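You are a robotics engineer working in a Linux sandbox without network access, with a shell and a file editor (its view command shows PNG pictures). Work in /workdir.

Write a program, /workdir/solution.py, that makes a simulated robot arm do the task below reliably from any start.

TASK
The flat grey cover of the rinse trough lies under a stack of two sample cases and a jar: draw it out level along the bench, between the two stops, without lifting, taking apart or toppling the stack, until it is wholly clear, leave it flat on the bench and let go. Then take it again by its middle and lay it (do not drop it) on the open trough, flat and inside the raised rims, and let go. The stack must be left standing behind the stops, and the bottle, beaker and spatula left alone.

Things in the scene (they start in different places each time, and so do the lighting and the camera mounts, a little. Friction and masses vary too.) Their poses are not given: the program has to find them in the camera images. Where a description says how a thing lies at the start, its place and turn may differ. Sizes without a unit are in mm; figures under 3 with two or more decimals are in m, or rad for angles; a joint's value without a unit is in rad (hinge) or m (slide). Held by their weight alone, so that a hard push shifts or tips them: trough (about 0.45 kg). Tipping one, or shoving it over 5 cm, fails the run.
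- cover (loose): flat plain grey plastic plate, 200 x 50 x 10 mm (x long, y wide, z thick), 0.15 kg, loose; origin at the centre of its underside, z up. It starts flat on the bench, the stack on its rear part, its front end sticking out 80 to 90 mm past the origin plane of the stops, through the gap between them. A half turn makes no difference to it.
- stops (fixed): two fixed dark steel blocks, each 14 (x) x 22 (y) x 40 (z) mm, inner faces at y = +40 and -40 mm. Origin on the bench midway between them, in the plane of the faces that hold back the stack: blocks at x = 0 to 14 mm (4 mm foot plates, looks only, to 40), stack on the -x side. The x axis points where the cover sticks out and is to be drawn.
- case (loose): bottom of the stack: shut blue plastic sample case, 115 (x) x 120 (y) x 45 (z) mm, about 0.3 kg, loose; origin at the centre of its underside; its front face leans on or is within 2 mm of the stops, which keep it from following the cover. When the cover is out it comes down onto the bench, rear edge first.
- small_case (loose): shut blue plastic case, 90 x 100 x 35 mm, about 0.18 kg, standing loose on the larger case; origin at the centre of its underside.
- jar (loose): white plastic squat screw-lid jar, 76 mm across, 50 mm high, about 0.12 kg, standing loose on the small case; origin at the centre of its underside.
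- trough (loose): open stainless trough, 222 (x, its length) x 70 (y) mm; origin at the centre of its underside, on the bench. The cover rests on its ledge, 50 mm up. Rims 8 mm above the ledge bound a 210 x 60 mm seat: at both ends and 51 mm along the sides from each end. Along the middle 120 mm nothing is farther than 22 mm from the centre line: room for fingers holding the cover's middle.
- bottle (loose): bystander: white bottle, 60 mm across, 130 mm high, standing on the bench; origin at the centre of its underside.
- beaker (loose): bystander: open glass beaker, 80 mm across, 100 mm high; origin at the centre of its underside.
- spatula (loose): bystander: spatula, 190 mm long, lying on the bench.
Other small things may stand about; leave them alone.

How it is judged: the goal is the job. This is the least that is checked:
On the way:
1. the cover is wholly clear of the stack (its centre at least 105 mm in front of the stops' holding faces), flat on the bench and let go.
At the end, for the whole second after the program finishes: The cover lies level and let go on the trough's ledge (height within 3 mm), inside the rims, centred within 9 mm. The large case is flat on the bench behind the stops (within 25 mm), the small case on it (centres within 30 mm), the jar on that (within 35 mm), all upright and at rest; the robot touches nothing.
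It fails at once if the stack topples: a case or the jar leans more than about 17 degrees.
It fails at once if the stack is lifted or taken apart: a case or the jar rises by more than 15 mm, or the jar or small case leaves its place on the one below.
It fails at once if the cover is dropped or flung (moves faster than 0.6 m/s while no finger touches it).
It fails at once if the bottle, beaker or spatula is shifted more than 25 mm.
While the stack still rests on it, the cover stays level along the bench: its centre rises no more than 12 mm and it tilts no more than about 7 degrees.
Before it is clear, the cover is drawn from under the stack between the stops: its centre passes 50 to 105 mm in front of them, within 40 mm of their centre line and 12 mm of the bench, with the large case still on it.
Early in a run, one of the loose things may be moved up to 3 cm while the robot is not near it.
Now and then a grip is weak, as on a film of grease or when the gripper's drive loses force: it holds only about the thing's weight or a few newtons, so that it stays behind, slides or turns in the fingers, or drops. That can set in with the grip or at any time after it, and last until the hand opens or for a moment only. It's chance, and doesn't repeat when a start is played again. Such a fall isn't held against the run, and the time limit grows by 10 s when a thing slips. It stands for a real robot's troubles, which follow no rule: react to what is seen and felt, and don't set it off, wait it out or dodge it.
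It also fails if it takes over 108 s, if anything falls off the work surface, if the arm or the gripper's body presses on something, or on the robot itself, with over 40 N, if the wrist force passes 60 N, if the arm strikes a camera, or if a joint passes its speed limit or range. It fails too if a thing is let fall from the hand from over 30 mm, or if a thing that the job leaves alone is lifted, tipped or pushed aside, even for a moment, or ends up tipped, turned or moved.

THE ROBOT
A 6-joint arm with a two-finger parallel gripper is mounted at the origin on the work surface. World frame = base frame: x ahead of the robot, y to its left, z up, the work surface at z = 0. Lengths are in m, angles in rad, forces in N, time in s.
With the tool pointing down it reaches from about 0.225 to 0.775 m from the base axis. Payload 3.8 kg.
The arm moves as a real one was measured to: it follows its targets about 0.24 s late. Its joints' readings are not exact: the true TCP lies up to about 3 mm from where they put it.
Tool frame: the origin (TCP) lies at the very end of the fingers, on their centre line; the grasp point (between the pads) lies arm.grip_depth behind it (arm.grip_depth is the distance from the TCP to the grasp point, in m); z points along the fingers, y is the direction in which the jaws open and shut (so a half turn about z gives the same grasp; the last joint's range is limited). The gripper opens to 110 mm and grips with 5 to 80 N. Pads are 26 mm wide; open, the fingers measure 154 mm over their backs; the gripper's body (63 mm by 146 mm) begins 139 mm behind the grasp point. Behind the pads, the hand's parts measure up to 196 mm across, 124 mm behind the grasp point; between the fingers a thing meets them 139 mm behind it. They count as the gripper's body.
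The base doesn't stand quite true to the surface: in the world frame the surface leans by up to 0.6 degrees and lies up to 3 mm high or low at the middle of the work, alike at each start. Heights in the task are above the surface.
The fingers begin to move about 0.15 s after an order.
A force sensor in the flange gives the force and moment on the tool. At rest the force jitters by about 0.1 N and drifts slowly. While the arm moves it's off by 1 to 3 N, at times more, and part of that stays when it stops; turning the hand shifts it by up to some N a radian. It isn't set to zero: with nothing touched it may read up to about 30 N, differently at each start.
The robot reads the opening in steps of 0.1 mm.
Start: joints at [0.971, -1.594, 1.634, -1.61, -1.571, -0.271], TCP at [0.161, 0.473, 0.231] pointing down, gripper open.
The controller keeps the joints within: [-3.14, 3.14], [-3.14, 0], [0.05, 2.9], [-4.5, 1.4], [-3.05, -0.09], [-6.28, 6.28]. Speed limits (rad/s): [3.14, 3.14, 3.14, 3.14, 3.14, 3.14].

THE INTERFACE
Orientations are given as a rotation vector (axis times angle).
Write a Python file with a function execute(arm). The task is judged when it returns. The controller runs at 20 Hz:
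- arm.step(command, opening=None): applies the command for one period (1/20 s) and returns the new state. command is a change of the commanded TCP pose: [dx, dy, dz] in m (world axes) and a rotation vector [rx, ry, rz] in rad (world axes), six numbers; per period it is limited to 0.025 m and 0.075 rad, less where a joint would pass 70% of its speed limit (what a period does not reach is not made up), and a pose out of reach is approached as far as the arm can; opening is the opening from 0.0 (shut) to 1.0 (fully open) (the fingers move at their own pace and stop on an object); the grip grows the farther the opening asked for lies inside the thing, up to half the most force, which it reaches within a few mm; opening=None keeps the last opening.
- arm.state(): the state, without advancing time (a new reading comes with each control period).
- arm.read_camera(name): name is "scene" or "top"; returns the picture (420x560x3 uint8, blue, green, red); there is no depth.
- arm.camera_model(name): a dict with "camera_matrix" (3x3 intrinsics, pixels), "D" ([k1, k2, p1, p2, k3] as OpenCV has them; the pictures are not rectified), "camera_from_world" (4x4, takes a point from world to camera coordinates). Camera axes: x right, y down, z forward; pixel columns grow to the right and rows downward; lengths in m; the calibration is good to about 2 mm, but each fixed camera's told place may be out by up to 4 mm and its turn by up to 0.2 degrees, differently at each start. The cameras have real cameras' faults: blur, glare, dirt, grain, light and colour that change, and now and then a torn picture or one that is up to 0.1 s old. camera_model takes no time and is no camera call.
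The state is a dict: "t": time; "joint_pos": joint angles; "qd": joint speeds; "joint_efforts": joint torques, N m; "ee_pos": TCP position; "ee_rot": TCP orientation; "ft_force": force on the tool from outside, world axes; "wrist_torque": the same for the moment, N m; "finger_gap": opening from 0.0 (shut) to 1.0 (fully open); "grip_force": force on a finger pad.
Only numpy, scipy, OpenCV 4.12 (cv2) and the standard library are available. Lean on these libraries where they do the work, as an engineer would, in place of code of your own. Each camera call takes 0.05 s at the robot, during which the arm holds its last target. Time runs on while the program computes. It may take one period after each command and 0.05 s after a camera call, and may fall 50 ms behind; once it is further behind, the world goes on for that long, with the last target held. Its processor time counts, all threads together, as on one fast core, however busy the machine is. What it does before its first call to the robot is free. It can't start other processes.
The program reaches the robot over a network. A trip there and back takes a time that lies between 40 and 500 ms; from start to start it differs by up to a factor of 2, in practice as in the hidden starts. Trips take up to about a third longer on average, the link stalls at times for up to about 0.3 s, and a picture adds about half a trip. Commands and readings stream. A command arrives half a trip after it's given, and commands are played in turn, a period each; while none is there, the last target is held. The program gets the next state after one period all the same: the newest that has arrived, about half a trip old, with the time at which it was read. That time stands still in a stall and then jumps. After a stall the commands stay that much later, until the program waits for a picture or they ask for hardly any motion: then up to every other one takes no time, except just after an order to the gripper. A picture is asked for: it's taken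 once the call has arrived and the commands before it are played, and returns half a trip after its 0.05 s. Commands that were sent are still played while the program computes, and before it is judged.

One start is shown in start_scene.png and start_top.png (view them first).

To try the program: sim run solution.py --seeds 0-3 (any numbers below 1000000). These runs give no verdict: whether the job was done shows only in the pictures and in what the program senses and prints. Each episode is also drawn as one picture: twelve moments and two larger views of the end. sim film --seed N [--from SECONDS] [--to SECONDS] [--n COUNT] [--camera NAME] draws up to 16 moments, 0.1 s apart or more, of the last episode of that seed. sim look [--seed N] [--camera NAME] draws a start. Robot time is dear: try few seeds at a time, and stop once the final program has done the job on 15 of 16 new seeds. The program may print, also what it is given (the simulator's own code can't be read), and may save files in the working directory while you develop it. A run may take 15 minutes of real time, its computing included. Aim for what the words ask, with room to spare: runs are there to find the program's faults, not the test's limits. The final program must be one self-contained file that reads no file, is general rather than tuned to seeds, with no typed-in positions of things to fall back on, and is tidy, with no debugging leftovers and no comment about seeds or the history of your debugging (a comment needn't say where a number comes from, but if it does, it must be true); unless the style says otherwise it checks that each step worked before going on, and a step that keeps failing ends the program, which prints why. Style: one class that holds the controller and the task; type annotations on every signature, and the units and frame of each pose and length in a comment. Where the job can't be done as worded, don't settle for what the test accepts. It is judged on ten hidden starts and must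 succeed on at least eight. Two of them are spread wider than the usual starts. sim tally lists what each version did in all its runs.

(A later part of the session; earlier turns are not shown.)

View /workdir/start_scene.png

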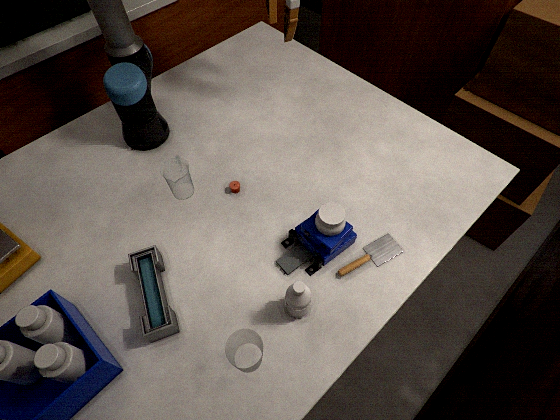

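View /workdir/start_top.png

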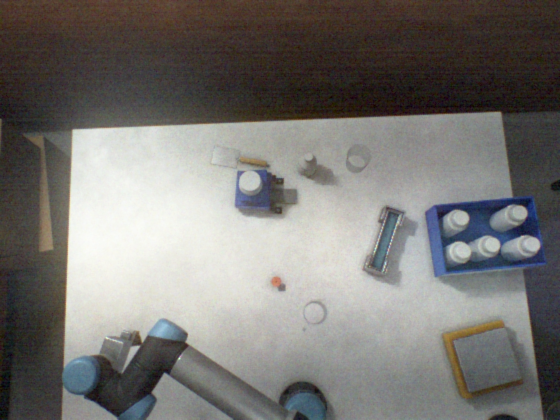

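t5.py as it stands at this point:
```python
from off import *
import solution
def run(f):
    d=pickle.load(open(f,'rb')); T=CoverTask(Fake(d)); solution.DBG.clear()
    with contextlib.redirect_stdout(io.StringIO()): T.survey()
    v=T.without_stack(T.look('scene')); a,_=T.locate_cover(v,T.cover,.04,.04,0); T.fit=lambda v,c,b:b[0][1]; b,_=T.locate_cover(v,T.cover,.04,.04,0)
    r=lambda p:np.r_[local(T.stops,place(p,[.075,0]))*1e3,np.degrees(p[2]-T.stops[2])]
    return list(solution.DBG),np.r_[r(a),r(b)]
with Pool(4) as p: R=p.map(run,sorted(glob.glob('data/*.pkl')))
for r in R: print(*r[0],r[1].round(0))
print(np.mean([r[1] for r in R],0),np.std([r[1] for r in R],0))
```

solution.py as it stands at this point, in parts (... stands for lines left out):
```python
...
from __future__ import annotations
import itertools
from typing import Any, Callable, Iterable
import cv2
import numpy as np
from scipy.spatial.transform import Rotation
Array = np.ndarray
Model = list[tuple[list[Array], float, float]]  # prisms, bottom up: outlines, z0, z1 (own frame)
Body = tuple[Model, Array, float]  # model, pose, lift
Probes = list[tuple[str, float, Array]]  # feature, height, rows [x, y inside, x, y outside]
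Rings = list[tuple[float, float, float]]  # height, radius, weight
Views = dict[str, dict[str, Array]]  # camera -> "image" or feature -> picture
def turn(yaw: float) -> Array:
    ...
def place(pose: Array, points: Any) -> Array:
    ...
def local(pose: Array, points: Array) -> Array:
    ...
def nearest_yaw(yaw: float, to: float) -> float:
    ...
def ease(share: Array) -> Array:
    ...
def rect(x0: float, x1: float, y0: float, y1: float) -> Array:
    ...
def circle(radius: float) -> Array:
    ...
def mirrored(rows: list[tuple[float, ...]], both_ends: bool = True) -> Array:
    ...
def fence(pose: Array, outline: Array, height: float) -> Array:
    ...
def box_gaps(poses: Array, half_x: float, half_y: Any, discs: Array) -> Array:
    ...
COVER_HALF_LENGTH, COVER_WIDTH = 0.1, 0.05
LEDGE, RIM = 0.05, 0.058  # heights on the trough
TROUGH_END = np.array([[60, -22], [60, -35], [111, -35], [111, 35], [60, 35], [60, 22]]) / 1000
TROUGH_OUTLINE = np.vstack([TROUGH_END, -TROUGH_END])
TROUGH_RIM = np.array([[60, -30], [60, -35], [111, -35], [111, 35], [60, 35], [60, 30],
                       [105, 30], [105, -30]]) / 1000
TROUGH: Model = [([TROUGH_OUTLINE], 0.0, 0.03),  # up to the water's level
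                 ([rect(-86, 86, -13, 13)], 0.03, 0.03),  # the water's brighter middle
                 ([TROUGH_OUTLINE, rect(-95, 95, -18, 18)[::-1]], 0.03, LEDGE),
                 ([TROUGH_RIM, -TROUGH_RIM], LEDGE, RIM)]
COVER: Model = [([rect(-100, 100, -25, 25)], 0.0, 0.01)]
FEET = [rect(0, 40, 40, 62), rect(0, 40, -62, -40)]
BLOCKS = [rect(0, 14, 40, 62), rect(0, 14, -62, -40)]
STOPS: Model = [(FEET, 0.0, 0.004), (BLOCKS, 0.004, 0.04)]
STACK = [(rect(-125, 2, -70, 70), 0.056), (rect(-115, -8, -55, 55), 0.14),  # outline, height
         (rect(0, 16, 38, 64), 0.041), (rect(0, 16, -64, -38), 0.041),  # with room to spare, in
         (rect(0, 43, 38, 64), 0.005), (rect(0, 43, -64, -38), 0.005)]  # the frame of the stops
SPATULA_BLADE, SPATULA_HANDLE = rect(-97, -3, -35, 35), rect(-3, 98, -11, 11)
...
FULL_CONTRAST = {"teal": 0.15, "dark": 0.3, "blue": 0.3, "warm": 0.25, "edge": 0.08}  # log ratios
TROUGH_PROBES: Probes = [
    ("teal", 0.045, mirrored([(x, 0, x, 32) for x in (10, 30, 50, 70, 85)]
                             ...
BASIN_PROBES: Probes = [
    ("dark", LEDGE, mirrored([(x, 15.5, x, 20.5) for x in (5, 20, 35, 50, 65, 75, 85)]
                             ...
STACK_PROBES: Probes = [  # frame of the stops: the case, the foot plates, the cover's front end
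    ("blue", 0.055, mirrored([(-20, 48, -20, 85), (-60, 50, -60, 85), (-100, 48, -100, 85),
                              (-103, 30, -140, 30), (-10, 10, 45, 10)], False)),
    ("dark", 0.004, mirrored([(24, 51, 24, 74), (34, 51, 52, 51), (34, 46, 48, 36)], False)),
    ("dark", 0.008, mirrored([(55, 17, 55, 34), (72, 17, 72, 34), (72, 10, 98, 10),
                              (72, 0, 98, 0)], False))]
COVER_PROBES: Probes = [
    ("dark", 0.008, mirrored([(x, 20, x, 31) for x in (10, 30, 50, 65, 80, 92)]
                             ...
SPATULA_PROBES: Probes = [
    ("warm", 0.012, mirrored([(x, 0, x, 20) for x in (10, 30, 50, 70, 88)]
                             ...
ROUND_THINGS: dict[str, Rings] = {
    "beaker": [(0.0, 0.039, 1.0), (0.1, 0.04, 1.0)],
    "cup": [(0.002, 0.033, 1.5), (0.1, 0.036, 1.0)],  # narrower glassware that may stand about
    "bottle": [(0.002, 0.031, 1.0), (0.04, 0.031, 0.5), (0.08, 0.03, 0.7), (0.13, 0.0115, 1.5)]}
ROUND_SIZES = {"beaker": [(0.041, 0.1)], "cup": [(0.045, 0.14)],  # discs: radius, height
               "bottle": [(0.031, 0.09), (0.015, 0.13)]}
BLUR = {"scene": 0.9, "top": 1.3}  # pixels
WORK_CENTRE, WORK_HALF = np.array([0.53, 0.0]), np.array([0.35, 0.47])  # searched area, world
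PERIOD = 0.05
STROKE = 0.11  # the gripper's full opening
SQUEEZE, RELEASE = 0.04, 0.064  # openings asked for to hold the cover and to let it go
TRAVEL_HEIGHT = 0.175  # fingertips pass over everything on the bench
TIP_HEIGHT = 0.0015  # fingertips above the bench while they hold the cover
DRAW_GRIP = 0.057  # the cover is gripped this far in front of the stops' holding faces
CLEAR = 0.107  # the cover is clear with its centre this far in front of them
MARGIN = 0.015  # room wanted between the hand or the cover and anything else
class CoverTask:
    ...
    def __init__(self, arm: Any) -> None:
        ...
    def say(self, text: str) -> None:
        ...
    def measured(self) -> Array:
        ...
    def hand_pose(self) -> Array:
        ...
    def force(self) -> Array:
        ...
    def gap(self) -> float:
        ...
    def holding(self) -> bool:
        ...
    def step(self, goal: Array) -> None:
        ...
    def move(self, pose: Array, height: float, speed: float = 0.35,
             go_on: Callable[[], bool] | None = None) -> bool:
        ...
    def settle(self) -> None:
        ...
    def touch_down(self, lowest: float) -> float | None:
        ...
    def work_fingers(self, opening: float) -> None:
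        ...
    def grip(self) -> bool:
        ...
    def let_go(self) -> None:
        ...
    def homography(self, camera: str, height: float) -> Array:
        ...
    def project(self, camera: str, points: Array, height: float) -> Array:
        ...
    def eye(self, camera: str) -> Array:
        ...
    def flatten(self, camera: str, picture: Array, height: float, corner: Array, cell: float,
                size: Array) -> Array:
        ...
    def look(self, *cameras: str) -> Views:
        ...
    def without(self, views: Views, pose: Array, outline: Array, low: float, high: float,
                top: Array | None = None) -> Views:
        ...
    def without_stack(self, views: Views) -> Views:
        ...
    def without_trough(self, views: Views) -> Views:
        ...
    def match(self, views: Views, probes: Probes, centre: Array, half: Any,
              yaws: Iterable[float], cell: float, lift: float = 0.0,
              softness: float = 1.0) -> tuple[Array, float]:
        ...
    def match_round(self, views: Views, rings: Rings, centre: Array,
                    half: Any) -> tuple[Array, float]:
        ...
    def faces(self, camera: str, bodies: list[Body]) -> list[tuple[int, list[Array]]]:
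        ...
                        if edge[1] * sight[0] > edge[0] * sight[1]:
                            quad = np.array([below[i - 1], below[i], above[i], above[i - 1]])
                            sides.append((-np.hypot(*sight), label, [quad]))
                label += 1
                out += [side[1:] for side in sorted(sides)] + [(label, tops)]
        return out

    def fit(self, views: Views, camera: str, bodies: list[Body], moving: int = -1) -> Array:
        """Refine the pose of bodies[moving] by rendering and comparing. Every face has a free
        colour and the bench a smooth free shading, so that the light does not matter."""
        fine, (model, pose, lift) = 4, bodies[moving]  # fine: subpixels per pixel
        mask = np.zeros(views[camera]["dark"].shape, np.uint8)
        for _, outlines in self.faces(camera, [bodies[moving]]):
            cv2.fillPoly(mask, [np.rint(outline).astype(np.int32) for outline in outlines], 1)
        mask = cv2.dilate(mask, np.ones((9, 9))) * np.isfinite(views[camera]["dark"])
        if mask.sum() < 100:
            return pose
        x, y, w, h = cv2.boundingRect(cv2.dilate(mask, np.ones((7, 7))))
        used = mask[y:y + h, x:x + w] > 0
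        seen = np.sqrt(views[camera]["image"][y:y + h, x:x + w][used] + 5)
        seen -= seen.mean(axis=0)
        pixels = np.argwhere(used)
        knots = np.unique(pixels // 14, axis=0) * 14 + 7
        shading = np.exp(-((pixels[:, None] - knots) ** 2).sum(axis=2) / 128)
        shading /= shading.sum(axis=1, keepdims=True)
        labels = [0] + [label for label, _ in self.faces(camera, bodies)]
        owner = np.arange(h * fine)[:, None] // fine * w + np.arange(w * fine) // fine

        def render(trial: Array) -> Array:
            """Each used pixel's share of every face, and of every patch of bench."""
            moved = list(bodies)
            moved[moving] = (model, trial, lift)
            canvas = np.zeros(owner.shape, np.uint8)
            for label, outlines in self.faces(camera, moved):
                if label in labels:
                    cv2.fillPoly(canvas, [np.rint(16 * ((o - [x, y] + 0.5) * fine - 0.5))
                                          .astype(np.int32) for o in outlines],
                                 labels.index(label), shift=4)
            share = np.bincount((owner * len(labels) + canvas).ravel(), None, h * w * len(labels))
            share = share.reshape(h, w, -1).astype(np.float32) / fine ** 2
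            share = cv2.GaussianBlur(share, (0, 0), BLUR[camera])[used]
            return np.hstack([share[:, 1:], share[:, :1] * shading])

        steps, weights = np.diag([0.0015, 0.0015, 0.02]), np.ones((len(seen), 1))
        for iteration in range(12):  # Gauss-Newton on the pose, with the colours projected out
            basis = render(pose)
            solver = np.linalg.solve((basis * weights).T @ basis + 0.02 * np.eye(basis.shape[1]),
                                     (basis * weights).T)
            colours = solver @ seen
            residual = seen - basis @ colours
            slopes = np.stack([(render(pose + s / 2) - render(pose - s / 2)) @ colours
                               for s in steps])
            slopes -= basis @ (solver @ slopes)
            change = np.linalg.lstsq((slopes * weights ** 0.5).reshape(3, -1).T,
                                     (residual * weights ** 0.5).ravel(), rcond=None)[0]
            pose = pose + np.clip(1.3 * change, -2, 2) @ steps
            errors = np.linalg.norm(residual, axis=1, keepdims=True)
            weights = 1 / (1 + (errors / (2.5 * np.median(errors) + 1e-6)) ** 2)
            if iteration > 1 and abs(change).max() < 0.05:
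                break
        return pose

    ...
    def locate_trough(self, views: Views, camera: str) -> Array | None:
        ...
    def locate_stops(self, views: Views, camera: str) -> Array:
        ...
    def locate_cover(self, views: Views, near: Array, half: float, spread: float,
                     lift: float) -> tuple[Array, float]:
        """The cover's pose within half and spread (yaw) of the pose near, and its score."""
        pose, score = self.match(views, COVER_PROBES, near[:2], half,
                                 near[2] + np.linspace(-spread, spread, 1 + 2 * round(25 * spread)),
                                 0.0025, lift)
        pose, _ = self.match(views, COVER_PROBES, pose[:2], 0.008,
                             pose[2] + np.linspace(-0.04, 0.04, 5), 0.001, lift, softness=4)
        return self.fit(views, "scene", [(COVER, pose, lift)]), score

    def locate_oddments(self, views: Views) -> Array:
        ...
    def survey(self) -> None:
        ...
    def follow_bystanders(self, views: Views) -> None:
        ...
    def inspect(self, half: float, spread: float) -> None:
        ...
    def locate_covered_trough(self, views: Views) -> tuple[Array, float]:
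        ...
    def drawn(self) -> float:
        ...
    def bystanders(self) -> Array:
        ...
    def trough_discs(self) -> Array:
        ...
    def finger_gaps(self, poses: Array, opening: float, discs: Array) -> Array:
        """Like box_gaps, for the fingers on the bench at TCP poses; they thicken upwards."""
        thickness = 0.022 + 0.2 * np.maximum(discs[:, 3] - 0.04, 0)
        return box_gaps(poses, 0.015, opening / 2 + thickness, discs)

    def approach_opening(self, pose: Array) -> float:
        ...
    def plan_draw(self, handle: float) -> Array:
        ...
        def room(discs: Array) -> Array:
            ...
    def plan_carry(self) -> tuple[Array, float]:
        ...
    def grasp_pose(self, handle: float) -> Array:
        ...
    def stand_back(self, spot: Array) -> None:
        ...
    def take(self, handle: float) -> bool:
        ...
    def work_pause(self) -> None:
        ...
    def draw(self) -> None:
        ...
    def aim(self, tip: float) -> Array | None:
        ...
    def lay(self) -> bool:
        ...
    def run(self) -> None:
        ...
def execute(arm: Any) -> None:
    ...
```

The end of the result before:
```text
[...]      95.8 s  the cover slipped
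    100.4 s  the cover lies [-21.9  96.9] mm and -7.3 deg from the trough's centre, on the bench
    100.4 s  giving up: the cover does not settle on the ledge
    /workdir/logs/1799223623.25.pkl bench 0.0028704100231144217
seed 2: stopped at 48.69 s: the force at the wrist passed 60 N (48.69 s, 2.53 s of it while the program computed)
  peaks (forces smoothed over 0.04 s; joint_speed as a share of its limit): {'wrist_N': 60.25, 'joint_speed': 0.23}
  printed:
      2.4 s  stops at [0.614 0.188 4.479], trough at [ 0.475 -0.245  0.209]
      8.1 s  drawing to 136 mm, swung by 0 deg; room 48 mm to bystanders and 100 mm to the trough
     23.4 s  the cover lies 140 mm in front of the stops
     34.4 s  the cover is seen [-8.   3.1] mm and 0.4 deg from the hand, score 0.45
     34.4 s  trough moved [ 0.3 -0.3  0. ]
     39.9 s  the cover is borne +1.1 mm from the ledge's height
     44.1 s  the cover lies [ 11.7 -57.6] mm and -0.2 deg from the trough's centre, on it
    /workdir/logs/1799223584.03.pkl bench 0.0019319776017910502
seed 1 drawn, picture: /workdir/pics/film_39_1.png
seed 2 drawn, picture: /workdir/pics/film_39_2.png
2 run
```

```bash
cd /workdir; cat > pv.py <<'E'
import pickle,sys,cv2,numpy as np
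rows=[]
for f in sys.argv[1:]:
    L=pickle.load(open(f,'rb')); P=[p for p in L['pics'] if p['n']=='scene']; T=[]
    for i in range(3,len(P),3):
        im=np.median([p['im'] for p in P[i:i+3]],0); p=P[i]; m=p['cameras']['scene']
        q=m['camera_matrix']@(m['camera_from_world']@np.r_[p['target'][:2],0.03,1])[:3]; u,v=q[:2]/q[2]
        c=cv2.getRectSubPix(im.astype(np.float32),(160,160),(u,v)); c=cv2.resize(np.clip(c*170/np.percentile(c,80),0,255).astype(np.uint8),None,fx=3,fy=3,interpolation=cv2.INTER_CUBIC)
        cv2.putText(c,f"{p['st']['t']:.1f}",(5,20),0,.7,(0,255,0),2); T.append(c)
    while len(T)%4: T.append(T[0]*0)
    rows+=[np.hstack(T[i:i+4]) for i in range(0,len(T),4)]
cv2.imwrite('z.png',np.vstack(rows))
E
python3 pv.py logs/1799223584.03.pkl logs/1799223623.25.pkl
```

View /workdir/z.png

```text
Traceback (most recent call last):
  File "/workdir/pv.py", line 4, in <module>
    L=pickle.load(open(f,'rb')); P=[p for p in L['pics'] if p['n']=='scene']; T=[]
                  ~~~~^^^^^^^^
FileNotFoundError: [Errno 2] No such file or directory: 'logs/1799223584.03.pkl'
```

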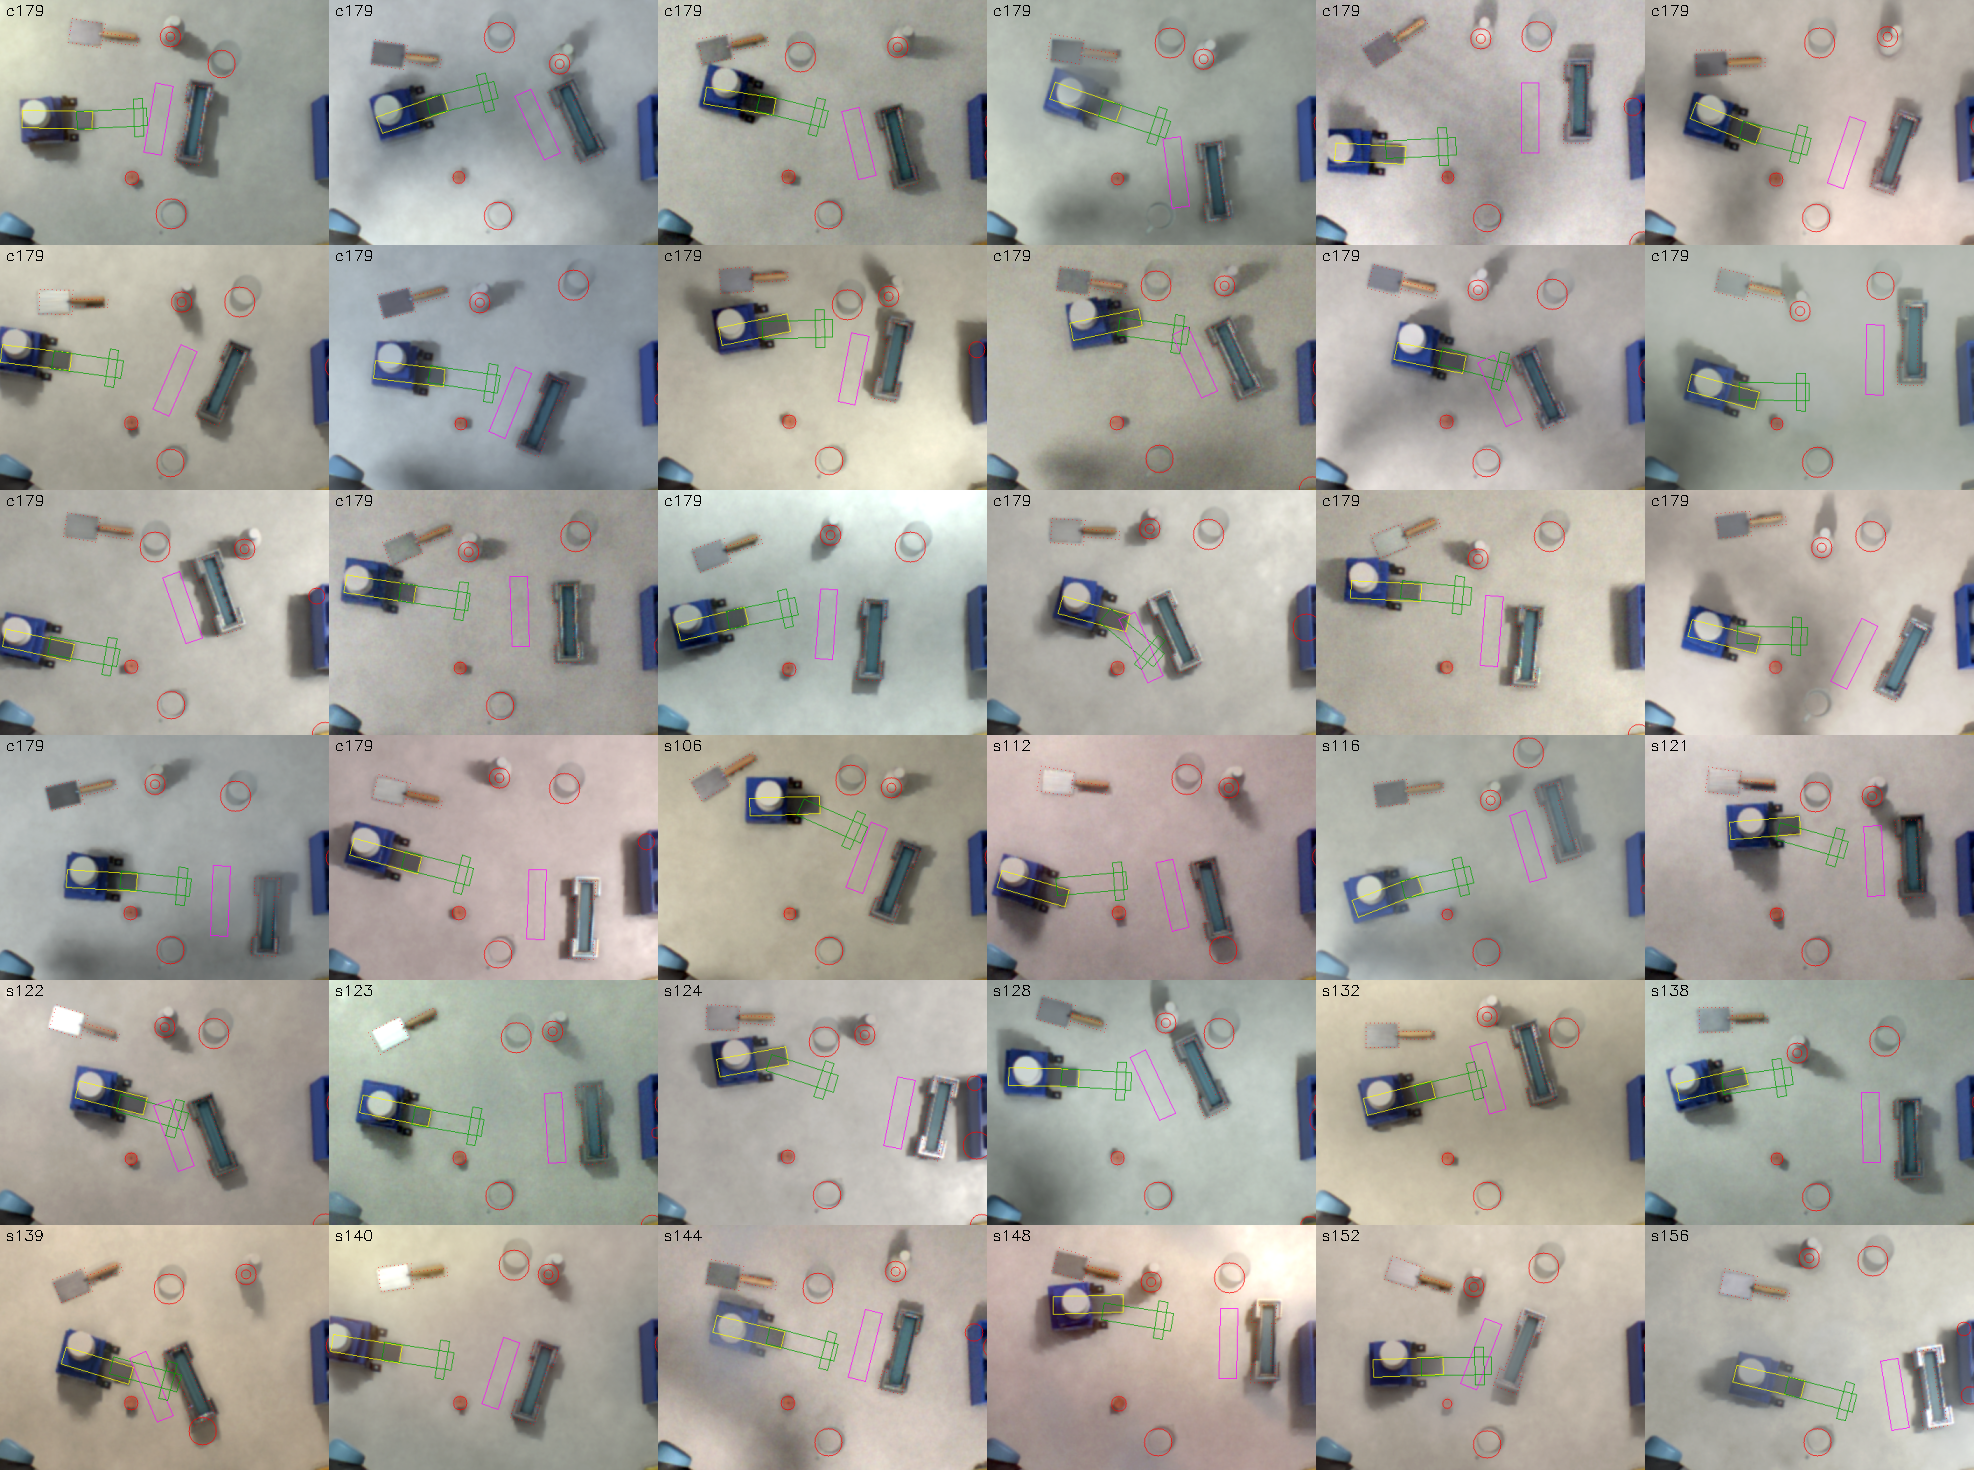

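```bash
cd /workdir; ls -la logs; python3 pv.py logs/1799223623.25.pkl
```

View /workdir/z.png

View /workdir/pics/film_39_2.png

```text
total 25728
drwxr-xr-x 2 agent agent     4096 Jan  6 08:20 .
drwxr-xr-x 6 agent agent     4096 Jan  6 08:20 ..
-rw-r--r-- 1 agent agent 26333381 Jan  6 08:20 1799223623.25.pkl
```

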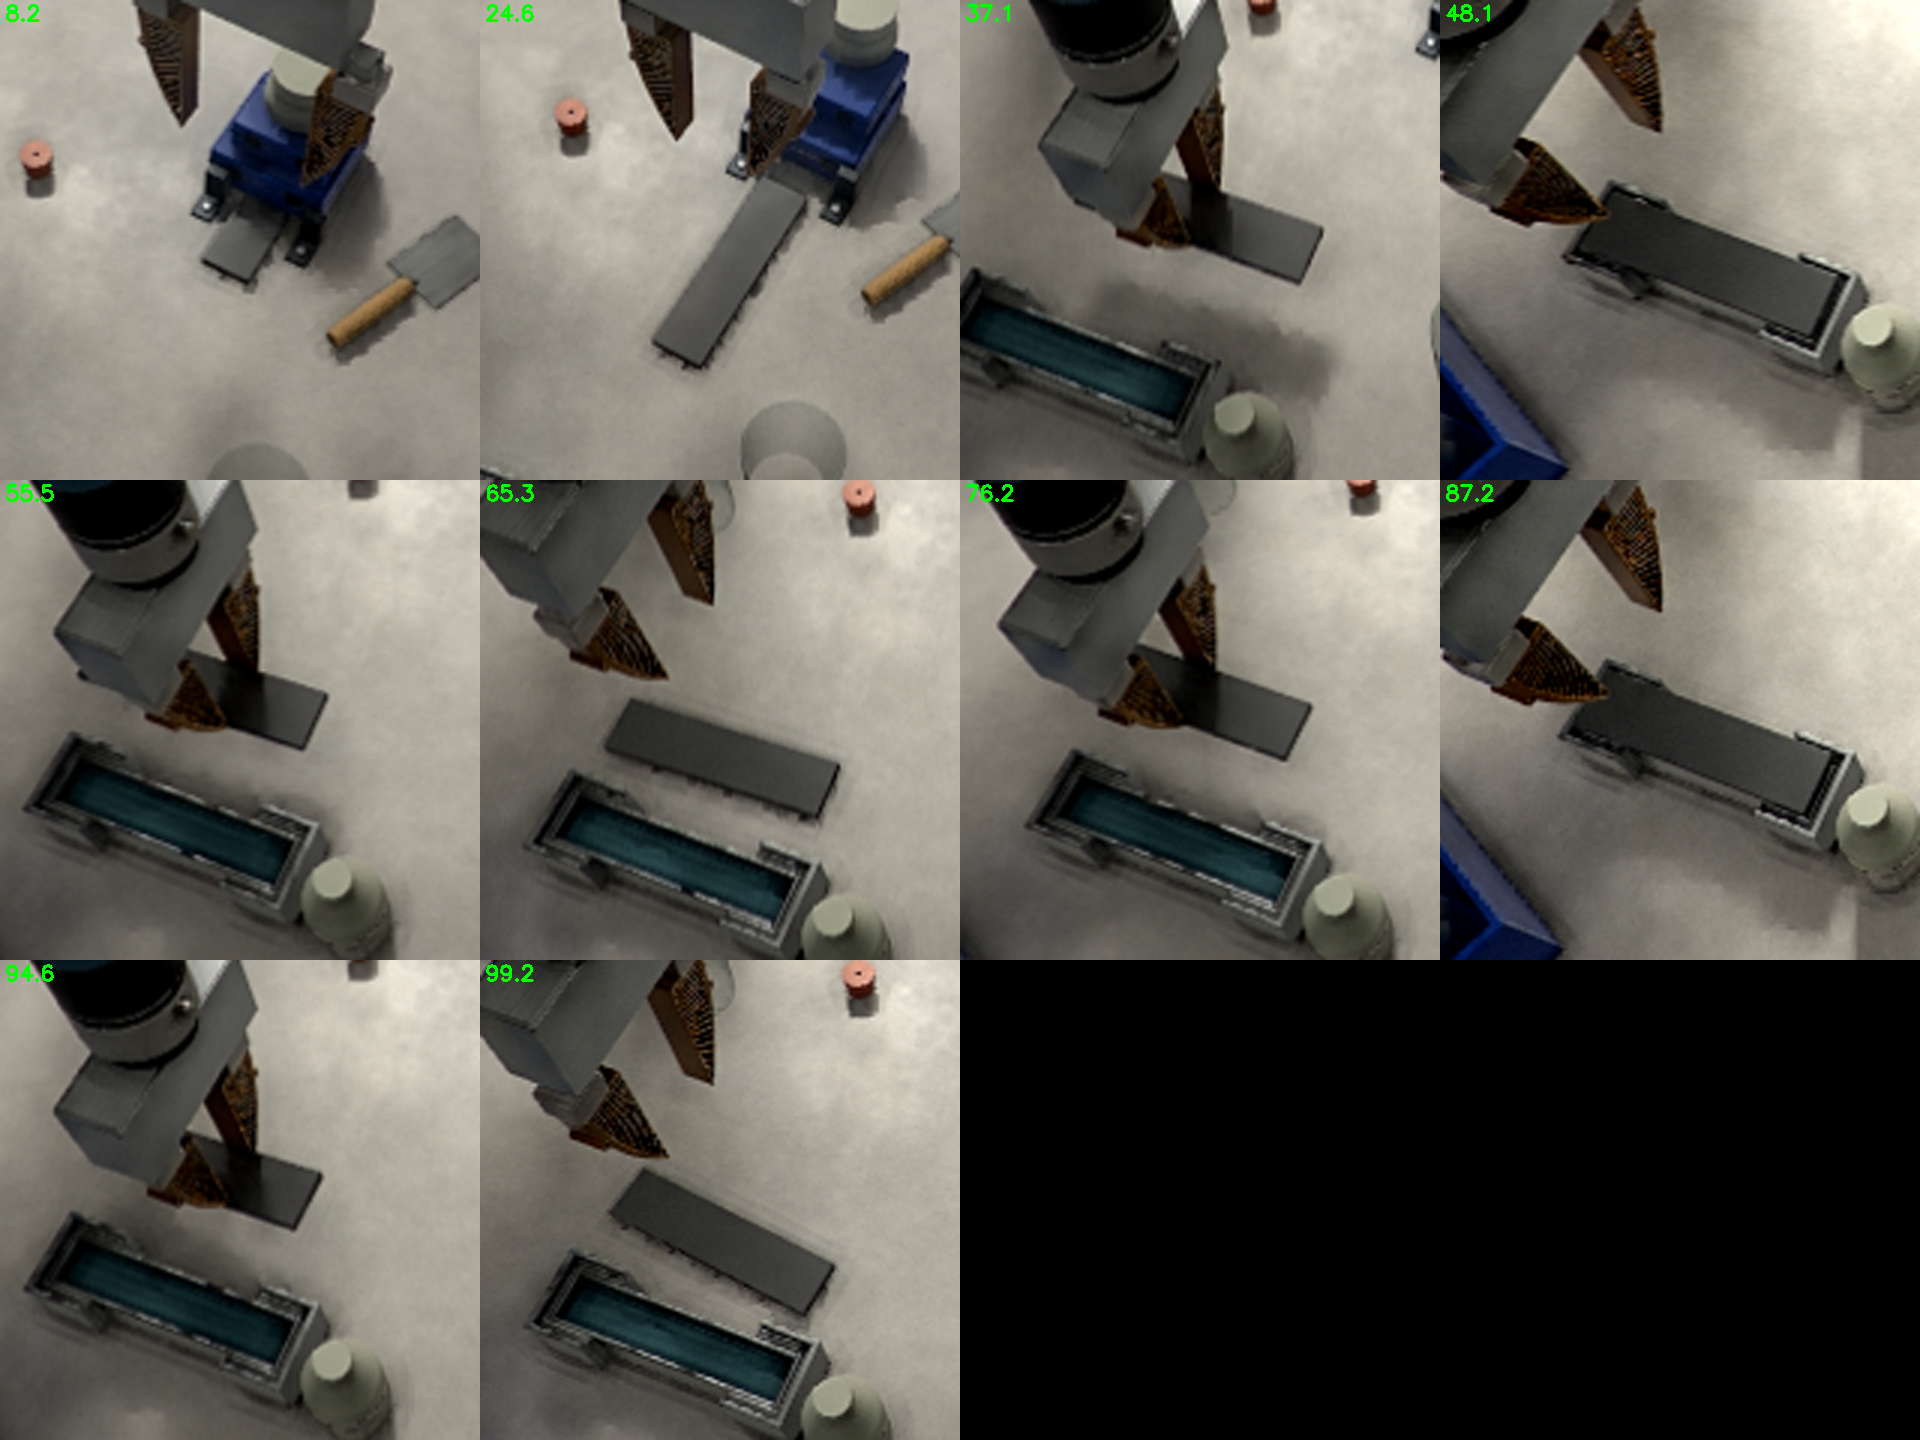

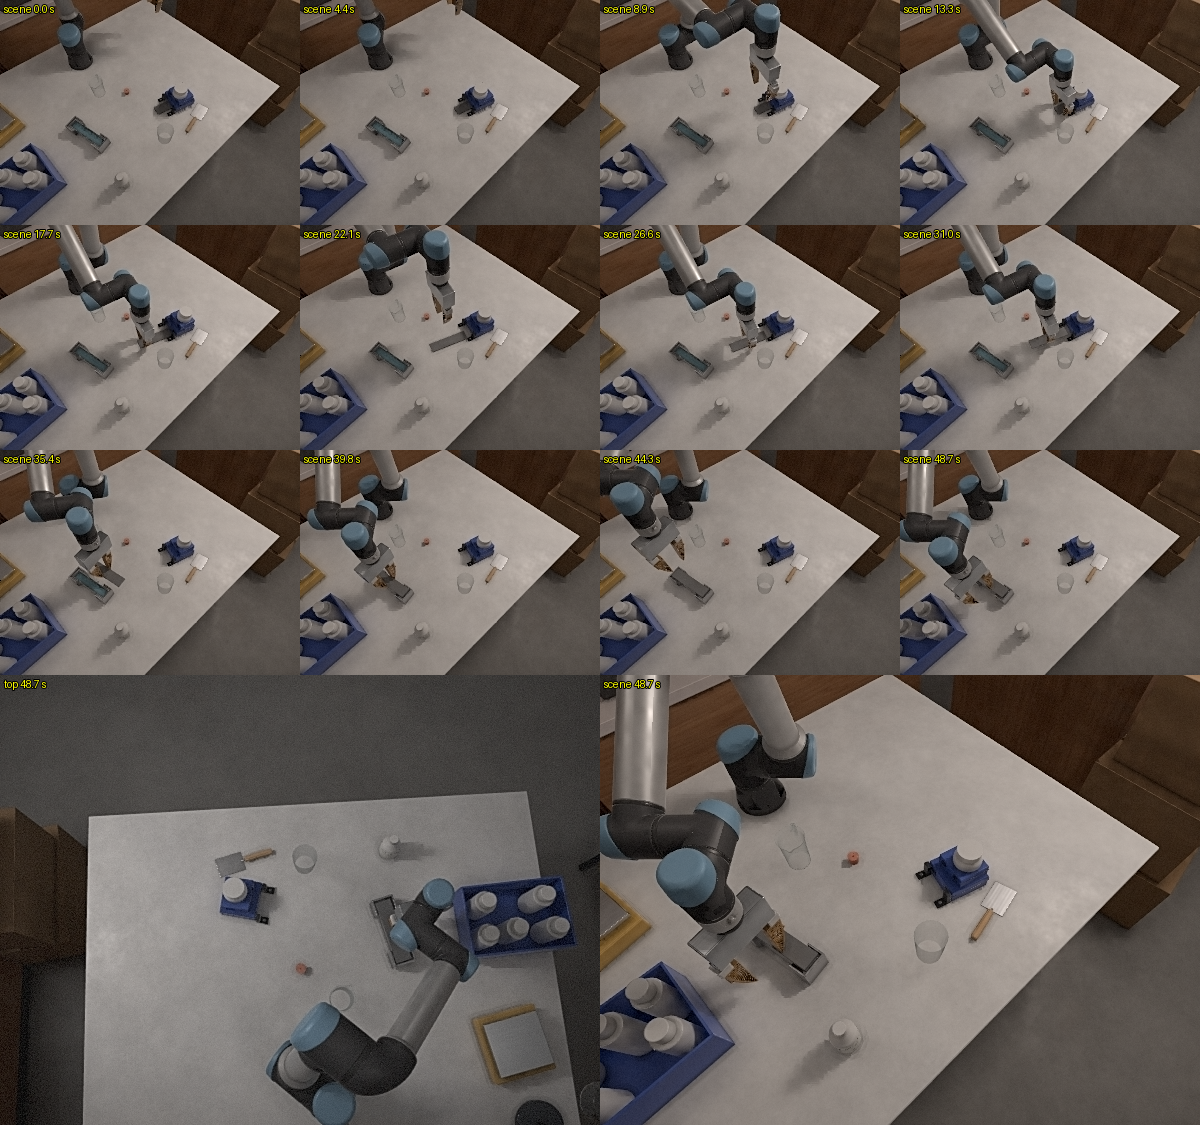

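```bash
cd /workdir; python3 - <<'E'
exec(open('ed.py').read())
rep('''    def fit(self, views: Views, camera: str, bodies: list[Body], moving: int = -1) -> Array:
        """Refine the pose of bodies[moving] by rendering and comparing. Every face has a free
        colour and the bench a smooth free shading, so that the light does not matter."""
        fine, (model, pose, lift) = 4, bodies[moving]  # fine: subpixels per pixel
''','''    def fit(self, views: Views, camera: str, bodies: list[Body], moving: int = -1,
            plain: bool = False) -> Array:
        """Refine the pose of bodies[moving] by rendering and comparing. The faces have free
        colours (one for all, if plain) and the bench a smooth free shading, so that the
        light does not matter."""
        fine, (model, pose, lift) = 4, bodies[moving]  # fine: subpixels per pixel
''')
rep("return np.hstack([share[:, 1:], share[:, :1] * shading])","return np.hstack([1 - share[:, :1] if plain else share[:, 1:], share[:, :1] * shading])")
rep('[(COVER, pose, lift)]), score','[(COVER, pose, lift)], plain=True), score')
rep("thickness = 0.022 + 0.2 * np.maximum(discs[:, 3] - 0.04, 0)","thickness = np.interp(discs[:, 3], [0.04, 0.11], [0.022, 0.043])")
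save()
E
sed -i 's/; solution.DBG.clear()//; s/list(solution.DBG)/[]/; s/lambda v,c,b:/lambda v,c,b,plain:/; s/^for r in R: print.*//' t5.py; OMP_NUM_THREADS=1 python3 t5.py
cat > lg.py <<'E'
import pickle,sys,numpy as np
np.set_printoptions(suppress=True,linewidth=200)
L=pickle.load(open(sys.argv[1],'rb'))['log']; a,b,k=map(float,sys.argv[2:5]); S=[l for l in L if a<=l[2]['t']<=b]; f0=S[0][2]['ft_force']; t0=S[0][2]['wrist_torque']
for tg,o,s in S[::int(k)]: print(f"{s['t']:.2f}",(tg[:3]*1e3).round(1),f"{s['ee_pos'][2]*1e3:.2f}",(s['ft_force']-f0).round(1),(s['wrist_torque']-t0).round(2),f"{o*110:.0f} {s['finger_gap']*110:.1f} {s['grip_force']:.0f}")
E
python3 lg.py logs/1799223623.25.pkl 11 22 4; echo;  python3 lg.py logs/1799223623.25.pkl 41 46 3; echo;  python3 lg.py logs/1799223623.25.pkl 90 96 5
```

```text
[60.86707329 -0.466819   -0.49111724 65.04172357  1.93902167 -0.25464791] [3.23863784 3.67453866 2.08862432 3.14138215 2.65790437 1.60043729]
11.00 [598.4 135.4  24.2] 116.99 [0. 0. 0.] [0. 0. 0.] 80 80.0 0
11.21 [598.4 135.4   8.7] 79.04 [-0.1  0.6  0.2] [-0.01  0.01  0.02] 80 80.0 0
11.39 [598.4 135.4   8. ] 47.47 [ 0.5  0.6 -0.9] [-0.02  0.02  0.01] 80 80.0 0
11.60 [598.4 135.4   8. ] 21.27 [-0.5  1.1 -0.8] [-0.    0.01  0.01] 80 80.0 0
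11.81 [598.4 135.4   8. ] 10.66 [-0.3  0.8 -0.7] [-0.    0.   -0.01] 80 80.0 0
12.01 [598.4 135.4   8. ] 8.50 [ 0.2  0.3 -0.1] [-0.01  0.01  0.01] 80 80.0 0
12.21 [598.4 135.4   8. ] 8.09 [-0.1  0.9 -0. ] [-0.01 -0.   -0.  ] 80 80.0 0
12.39 [598.4 135.4   7.1] 8.02 [ 0.4  0.5 -0.2] [-0.01  0.01  0.01] 80 80.0 0
12.60 [598.4 135.4   6. ] 8.01 [0.1 0.4 0.2] [-0.01  0.01  0.01] 80 80.0 0
12.80 [598.4 135.4   6. ] 7.71 [0.2 0.7 0.2] [-0.01  0.    0.  ] 80 80.0 0
13.01 [598.4 135.4   5.3] 6.73 [-0.1  0.3  0. ] [-0.02  0.01 -0.01] 80 80.0 0
13.20 [598.4 135.4   4.4] 6.17 [-0.2  0.3  0.1] [-0.01  0.02 -0.  ] 80 80.0 0
13.41 [598.4 135.4   4. ] 5.74 [-0.   0.5 -0.1] [-0.01  0.01  0.  ] 80 80.0 0
13.61 [598.4 135.4   3.4] 4.94 [ 0.4  0.8 -0. ] [-0.01  0.    0.  ] 80 80.0 0
13.81 [598.4 135.4   2.6] 4.32 [ 0.2  0.9 -0.4] [-0.    0.01  0.01] 80 80.0 0
14.01 [598.4 135.4   2.1] 3.82 [ 0.2  1.  -0.3] [-0.01 -0.   -0.01] 80 80.0 0
14.21 [598.4 135.4   1.5] 3.13 [0.1 1.1 0. ] [-0.    0.01  0.01] 80 80.0 0
14.39 [598.4 135.4   0.8] 2.54 [ 0.1  0.9 -0.3] [-0.01  0.01 -0.01] 80 80.0 0
14.60 [598.4 135.4   0.2] 1.97 [ 0.   1.  -0.3] [-0.    0.01  0.01] 80 80.0 0
14.81 [598.4 135.4  -0.4] 1.37 [-0.3  0.8  1.1] [-0.    0.08  0.  ] 80 80.0 1
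15.01 [598.4 135.4   1.5] 1.00 [-2.   0.6  5.5] [-0.03  0.55  0.01] 80 80.0 3
15.20 [598.4 135.4   2.9] 0.71 [-3.7  0.4  9.8] [-0.07  1.14  0.01] 80 80.0 5
15.40 [598.4 135.4   2.9] 0.68 [-4.1  0.7 10.3] [-0.08  1.33  0.01] 40 80.0 5
15.61 [598.4 135.4   2.9] 1.97 [-0.   0.9 -0.6] [0.   0.02 0.01] 40 80.0 0
15.80 [598.4 135.4   2.9] 2.66 [-0.   0.8 -1. ] [0.01 0.01 0.01] 40 63.1 0
16.00 [598.4 135.4   2.9] 2.73 [-0.5  0.4 -2. ] [-0.05  0.02  0.06] 40 47.2 40
16.20 [598.7 134.6   3.3] 2.74 [-0.7  0.6 -2.1] [-0.05 -0.01  0.05] 40 47.2 40
16.40 [600.  129.6   3.3] 2.73 [-0.1  0.3 -2.1] [-0.05 -0.01  0.05] 40 47.2 40
16.61 [601.9 122.2   3.3] 2.84 [-0.6  2.  -3.4] [ 0.37  0.01 -0.02] 40 47.2 40
16.80 [603.9 114.8   3.3] 2.93 [-0.9  3.3 -3.3] [0.77 0.14 0.  ] 40 47.2 40
16.98 [605.9 107.4   3.3] 2.97 [-1.   3.1 -2.5] [ 0.74  0.15 -0.  ] 40 47.2 40
17.21 [607.9 100.    3.3] 3.00 [-1.   4.2 -2.8] [0.75 0.16 0.01] 40 47.2 40
17.38 [609.8  92.6   3.3] 3.02 [-0.7  3.8 -3.1] [0.77 0.18 0.01] 40 47.2 40
17.61 [611.7  85.2   3.3] 3.05 [-1.3  3.8 -2. ] [0.8  0.19 0.01] 40 47.2 40
17.80 [613.6  77.8   3.3] 3.07 [-1.2  3.9 -1.6] [0.83 0.19 0.01] 40 47.2 40
18.01 [615.4  70.4   3.3] 3.11 [-0.9  4.  -1.3] [0.88 0.22 0.01] 40 47.2 40
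18.21 [617.3  63.    3.3] 3.16 [-1.   4.  -0.9] [0.96 0.25 0.  ] 40 47.2 40
18.40 [619.2  55.5   3.3] 3.21 [-0.4  3.9 -0.3] [0.95 0.25 0.  ] 40 47.2 40
18.61 [621.   48.1   3.3] 3.26 [-0.2  2.8 -0.2] [0.43 0.12 0.01] 40 47.2 40
18.81 [622.9  40.7   3.3] 3.32 [-0.2  2.6  0.4] [0.46 0.14 0.  ] 40 47.2 40
19.00 [624.8  33.3   3.3] 3.36 [-0.4  2.6  0.9] [0.43 0.14 0.01] 40 47.2 40
19.21 [626.7  25.9   3.3] 3.42 [-0.6  2.5  1.5] [0.44 0.17 0.01] 40 47.2 40
19.41 [628.5  18.4   3.3] 3.47 [-0.3  2.5  2.1] [ 0.48  0.18 -0.  ] 40 47.2 40
19.61 [630.4  11.    3.3] 3.52 [-0.8  2.8  3. ] [ 0.5  0.2 -0. ] 40 47.2 40
19.81 [632.3   3.6   3.3] 3.57 [-0.3  2.1  3.5] [0.53 0.21 0.  ] 40 47.2 40
20.01 [634.1  -3.6   3.3] 3.62 [-0.4  2.5  3.4] [ 0.36  0.17 -0.01] 40 47.2 40
20.21 [635.1  -7.5   3.3] 3.67 [-0.6  2.5  4.3] [ 0.38  0.19 -0.02] 40 47.2 40
20.40 [635.1  -7.8   3.3] 3.71 [-0.6  2.2  4.5] [ 0.41  0.2  -0.01] 40 47.2 40
20.61 [635.1  -7.8   3.3] 3.77 [-0.6  2.   5.2] [ 0.43  0.22 -0.  ] 64 47.2 40
20.81 [635.1  -7.8   3.3] 3.80 [-0.5  2.1  5.8] [ 0.45  0.22 -0.01] 64 47.2 40
21.00 [635.1  -7.8   3.3] 3.80 [-0.6  2.4  5.5] [ 0.45  0.22 -0.01] 64 47.2 40
21.20 [635.1  -7.8   3.3] 3.32 [ 0.3  1.2 -0.6] [0.01 0.   0.01] 64 62.2 0
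21.41 [635.1  -7.8   3.3] 3.26 [ 0.3  1.1 -1. ] [0.   0.01 0.  ] 64 63.9 0
21.59 [635.1  -7.8   7.7] 3.26 [ 0.4  1.  -0.5] [0.   0.   0.01] 64 63.9 0
21.80 [635.1  -7.8  37.6] 3.26 [ 0.   0.9 -0.4] [0.   0.01 0.01] 64 63.9 0

41.02 [ 564.2 -278.8   65. ] 65.45 [0. 0. 0.] [0. 0. 0.] 40 47.2 40
41.15 [ 564.2 -278.8   64.1] 65.43 [ 0.2 -0.5  0.1] [ 0.01 -0.    0.  ] 40 47.2 40
41.31 [ 564.2 -278.8   63.4] 65.41 [ 0.6 -0.5 -0.3] [0.01 0.01 0.  ] 40 47.2 40
41.47 [ 564.2 -278.8   63.4] 65.10 [-0.3 -0.5  0.5] [0.01 0.   0.02] 40 47.2 40
41.62 [ 564.2 -278.8   62.9] 64.40 [ 0.1 -0.4 -0.3] [ 0.01  0.01 -0.  ] 40 47.2 40
41.75 [ 564.2 -278.8   62.1] 63.76 [ 0.  -0.7  0.3] [0. 0. 0.] 40 47.2 40
41.91 [ 564.2 -278.8   61.6] 63.37 [-0.2 -0.9  0.2] [0.01 0.02 0.01] 40 47.2 40
42.06 [ 564.2 -278.8   61.3] 63.01 [ 0.1 -0.5 -0. ] [ 0.01  0.01 -0.  ] 40 47.2 40
42.22 [ 564.2 -278.8   60.9] 62.40 [ 0.1 -0.3 -0.2] [0.01 0.01 0.  ] 40 47.2 40
42.37 [ 564.2 -278.8   60.2] 61.80 [-0.  -0.5  0.1] [ 0.01  0.01 -0.  ] 40 47.2 40
42.51 [ 564.2 -278.8   59.7] 61.38 [ 0.4 -0.3 -0.1] [ 0.01  0.01 -0.  ] 40 47.2 40
42.67 [ 564.2 -278.8   59.2] 60.94 [ 0.3 -0.4 -0.2] [0.01 0.01 0.01] 40 47.2 40
42.81 [ 564.2 -278.8   58.8] 60.43 [ 0.3 -1.  -0.6] [0.01 0.   0.  ] 40 47.2 40
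42.96 [ 564.2 -278.8   58.3] 59.88 [-0.1 -0.8 -0.4] [ 0.01 -0.    0.01] 40 47.2 40
43.10 [ 564.2 -278.8   57.7] 59.42 [-0.3 -0.6 -0.3] [0.01 0.01 0.01] 40 47.2 40
43.27 [ 564.2 -278.8   57.2] 58.91 [-0.1 -0.4 -0.2] [ 0.01  0.   -0.  ] 40 47.2 40
43.41 [ 564.2 -278.8   56.7] 58.44 [-0.1 -0.5 -0.2] [ 0.    0.01 -0.01] 40 47.2 40
43.57 [ 564.2 -278.8   56.2] 57.88 [ 0.1 -0.8 -0.6] [0.02 0.   0.02] 40 47.2 40
43.71 [ 564.2 -278.8   55.7] 57.41 [ 0.4 -0.9 -0.3] [0.01 0.01 0.01] 40 47.2 40
43.87 [ 564.2 -278.8   55.2] 56.90 [ 0.4 -0.7 -0.3] [0.01 0.   0.  ] 40 47.2 40
44.02 [ 564.2 -278.8   54.8] 56.43 [ 0.1 -0.6  0.3] [ 0.01 -0.    0.  ] 40 47.2 40
44.17 [ 564.2 -278.8   54.3] 55.95 [ 0.2 -0.5  0.8] [ 0.04 -0.01  0.01] 40 47.2 40
44.32 [ 564.2 -278.8   53.8] 55.49 [-0.  -0.9  0.7] [ 0.05 -0.04  0.02] 40 47.2 40
44.47 [ 564.2 -278.8   53.3] 55.25 [-0.8  0.3  4.7] [0.15 0.11 0.01] 40 47.2 40
44.62 [ 564.2 -278.8   55.6] 55.14 [-1.5  0.2  8.8] [0.28 0.34 0.01] 64 47.2 40
44.77 [ 564.2 -278.8   55.6] 55.06 [-1.8  1.  12.8] [0.51 0.62 0.01] 64 47.2 40
44.92 [ 564.2 -278.8   55.6] 55.12 [-0.2 -0.7  8.1] [ 0.06 -0.02  0.01] 64 47.2 40
45.07 [ 564.2 -278.8   55.6] 55.11 [ 0.  -0.5  0.9] [0.02 0.01 0.  ] 64 59.8 0
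45.22 [ 564.2 -278.8   55.6] 55.41 [-0.2 -0.8  1.3] [ 0.01 -0.01  0.01] 64 63.8 0
45.37 [ 564.2 -278.8   55.6] 55.54 [ 0.3 -0.6  1.3] [ 0.01 -0.01  0.  ] 64 63.9 0
45.52 [ 564.2 -278.8   60.8] 55.57 [ 0.2 -0.8  0.5] [ 0.02 -0.01  0.01] 64 63.9 0
45.67 [ 564.2 -278.8   83.8] 55.59 [ 0.1 -0.8  0.8] [ 0.01 -0.01  0.01] 64 63.9 0
45.81 [ 564.2 -278.8  116.3] 55.60 [ 0.1 -0.7  1.1] [ 0.02 -0.01 -0.01] 64 63.9 0
45.95 [ 564.2 -278.8  148.9] 57.93 [ 0.1 -0.9  0. ] [ 0.01 -0.01 -0.  ] 64 63.9 0

90.00 [ 590.1 -262.3   99.5] 165.20 [0. 0. 0.] [0. 0. 0.] 80 80.0 0
90.25 [ 590.1 -262.3   69.5] 138.62 [-0.6 -0.6  0.1] [-0.02  0.01  0.  ] 80 80.0 0
90.50 [ 590.1 -262.3   56.9] 104.60 [-0.7 -0.3 -0.1] [-0.01  0.    0.01] 80 80.0 0
90.74 [ 590.1 -262.3   56.9] 75.82 [-0.4 -0.1 -0.3] [-0.01 -0.    0.  ] 80 80.0 0
91.00 [ 590.1 -262.3   56.9] 60.13 [-0.4 -0.2 -0.5] [-0.01  0.01  0.  ] 80 80.0 0
91.22 [ 590.1 -262.3   56.9] 57.38 [-0.9 -0.8  0.1] [-0.02  0.02  0.01] 80 80.0 0
91.49 [ 590.1 -262.3   56.9] 56.93 [-0.5 -0.3  0. ] [-0.02  0.02  0.01] 40 80.0 0
91.75 [ 590.1 -262.3   56.9] 56.87 [-0.2 -0.4 -0. ] [-0.02  0.    0.01] 40 80.0 0
92.00 [ 590.1 -262.3   56.9] 56.89 [-0.2 -0.6  0.2] [-0.03  0.01 -0.  ] 40 47.0 40
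92.25 [ 590.1 -262.3   60.6] 56.89 [-0.1 -1.  -0.2] [-0.04  0.   -0.  ] 40 47.0 40
92.49 [ 590.1 -262.3   75.9] 56.89 [-0.4 -0.6 -0.2] [-0.03  0.   -0.01] 40 47.0 40
92.75 [ 574.5 -241.7   75.9] 60.89 [-0.8 -0.8 -3. ] [-0.01 -0.05  0.02] 40 47.0 40
93.00 [ 545.5 -203.7   75.9] 72.42 [ 0.  -1.1 -2.3] [-0.11 -0.13  0.01] 40 47.0 40
93.22 [ 530.  -183.1   75.9] 75.24 [ 0.4 -1.5 -2. ] [-0.11 -0.11  0.01] 40 47.0 40
93.48 [ 530.  -183.1   75.9] 76.03 [-0.6 -1.5 -2.4] [ 0.05 -0.    0.01] 40 47.0 40
93.72 [ 530.  -183.1   75.9] 75.99 [-0.3 -0.4 -1.9] [0.12 0.03 0.01] 40 47.0 40
93.99 [ 530.  -183.1   75.9] 75.82 [-0.6 -1.2 -1.4] [ 0.02  0.04 -0.  ] 40 46.4 13
95.96 [ 530.  -183.1   75.9] 75.74 [-0.1 -1.4 -1.6] [-0.   -0.03  0.04] 64 40.9 38
```

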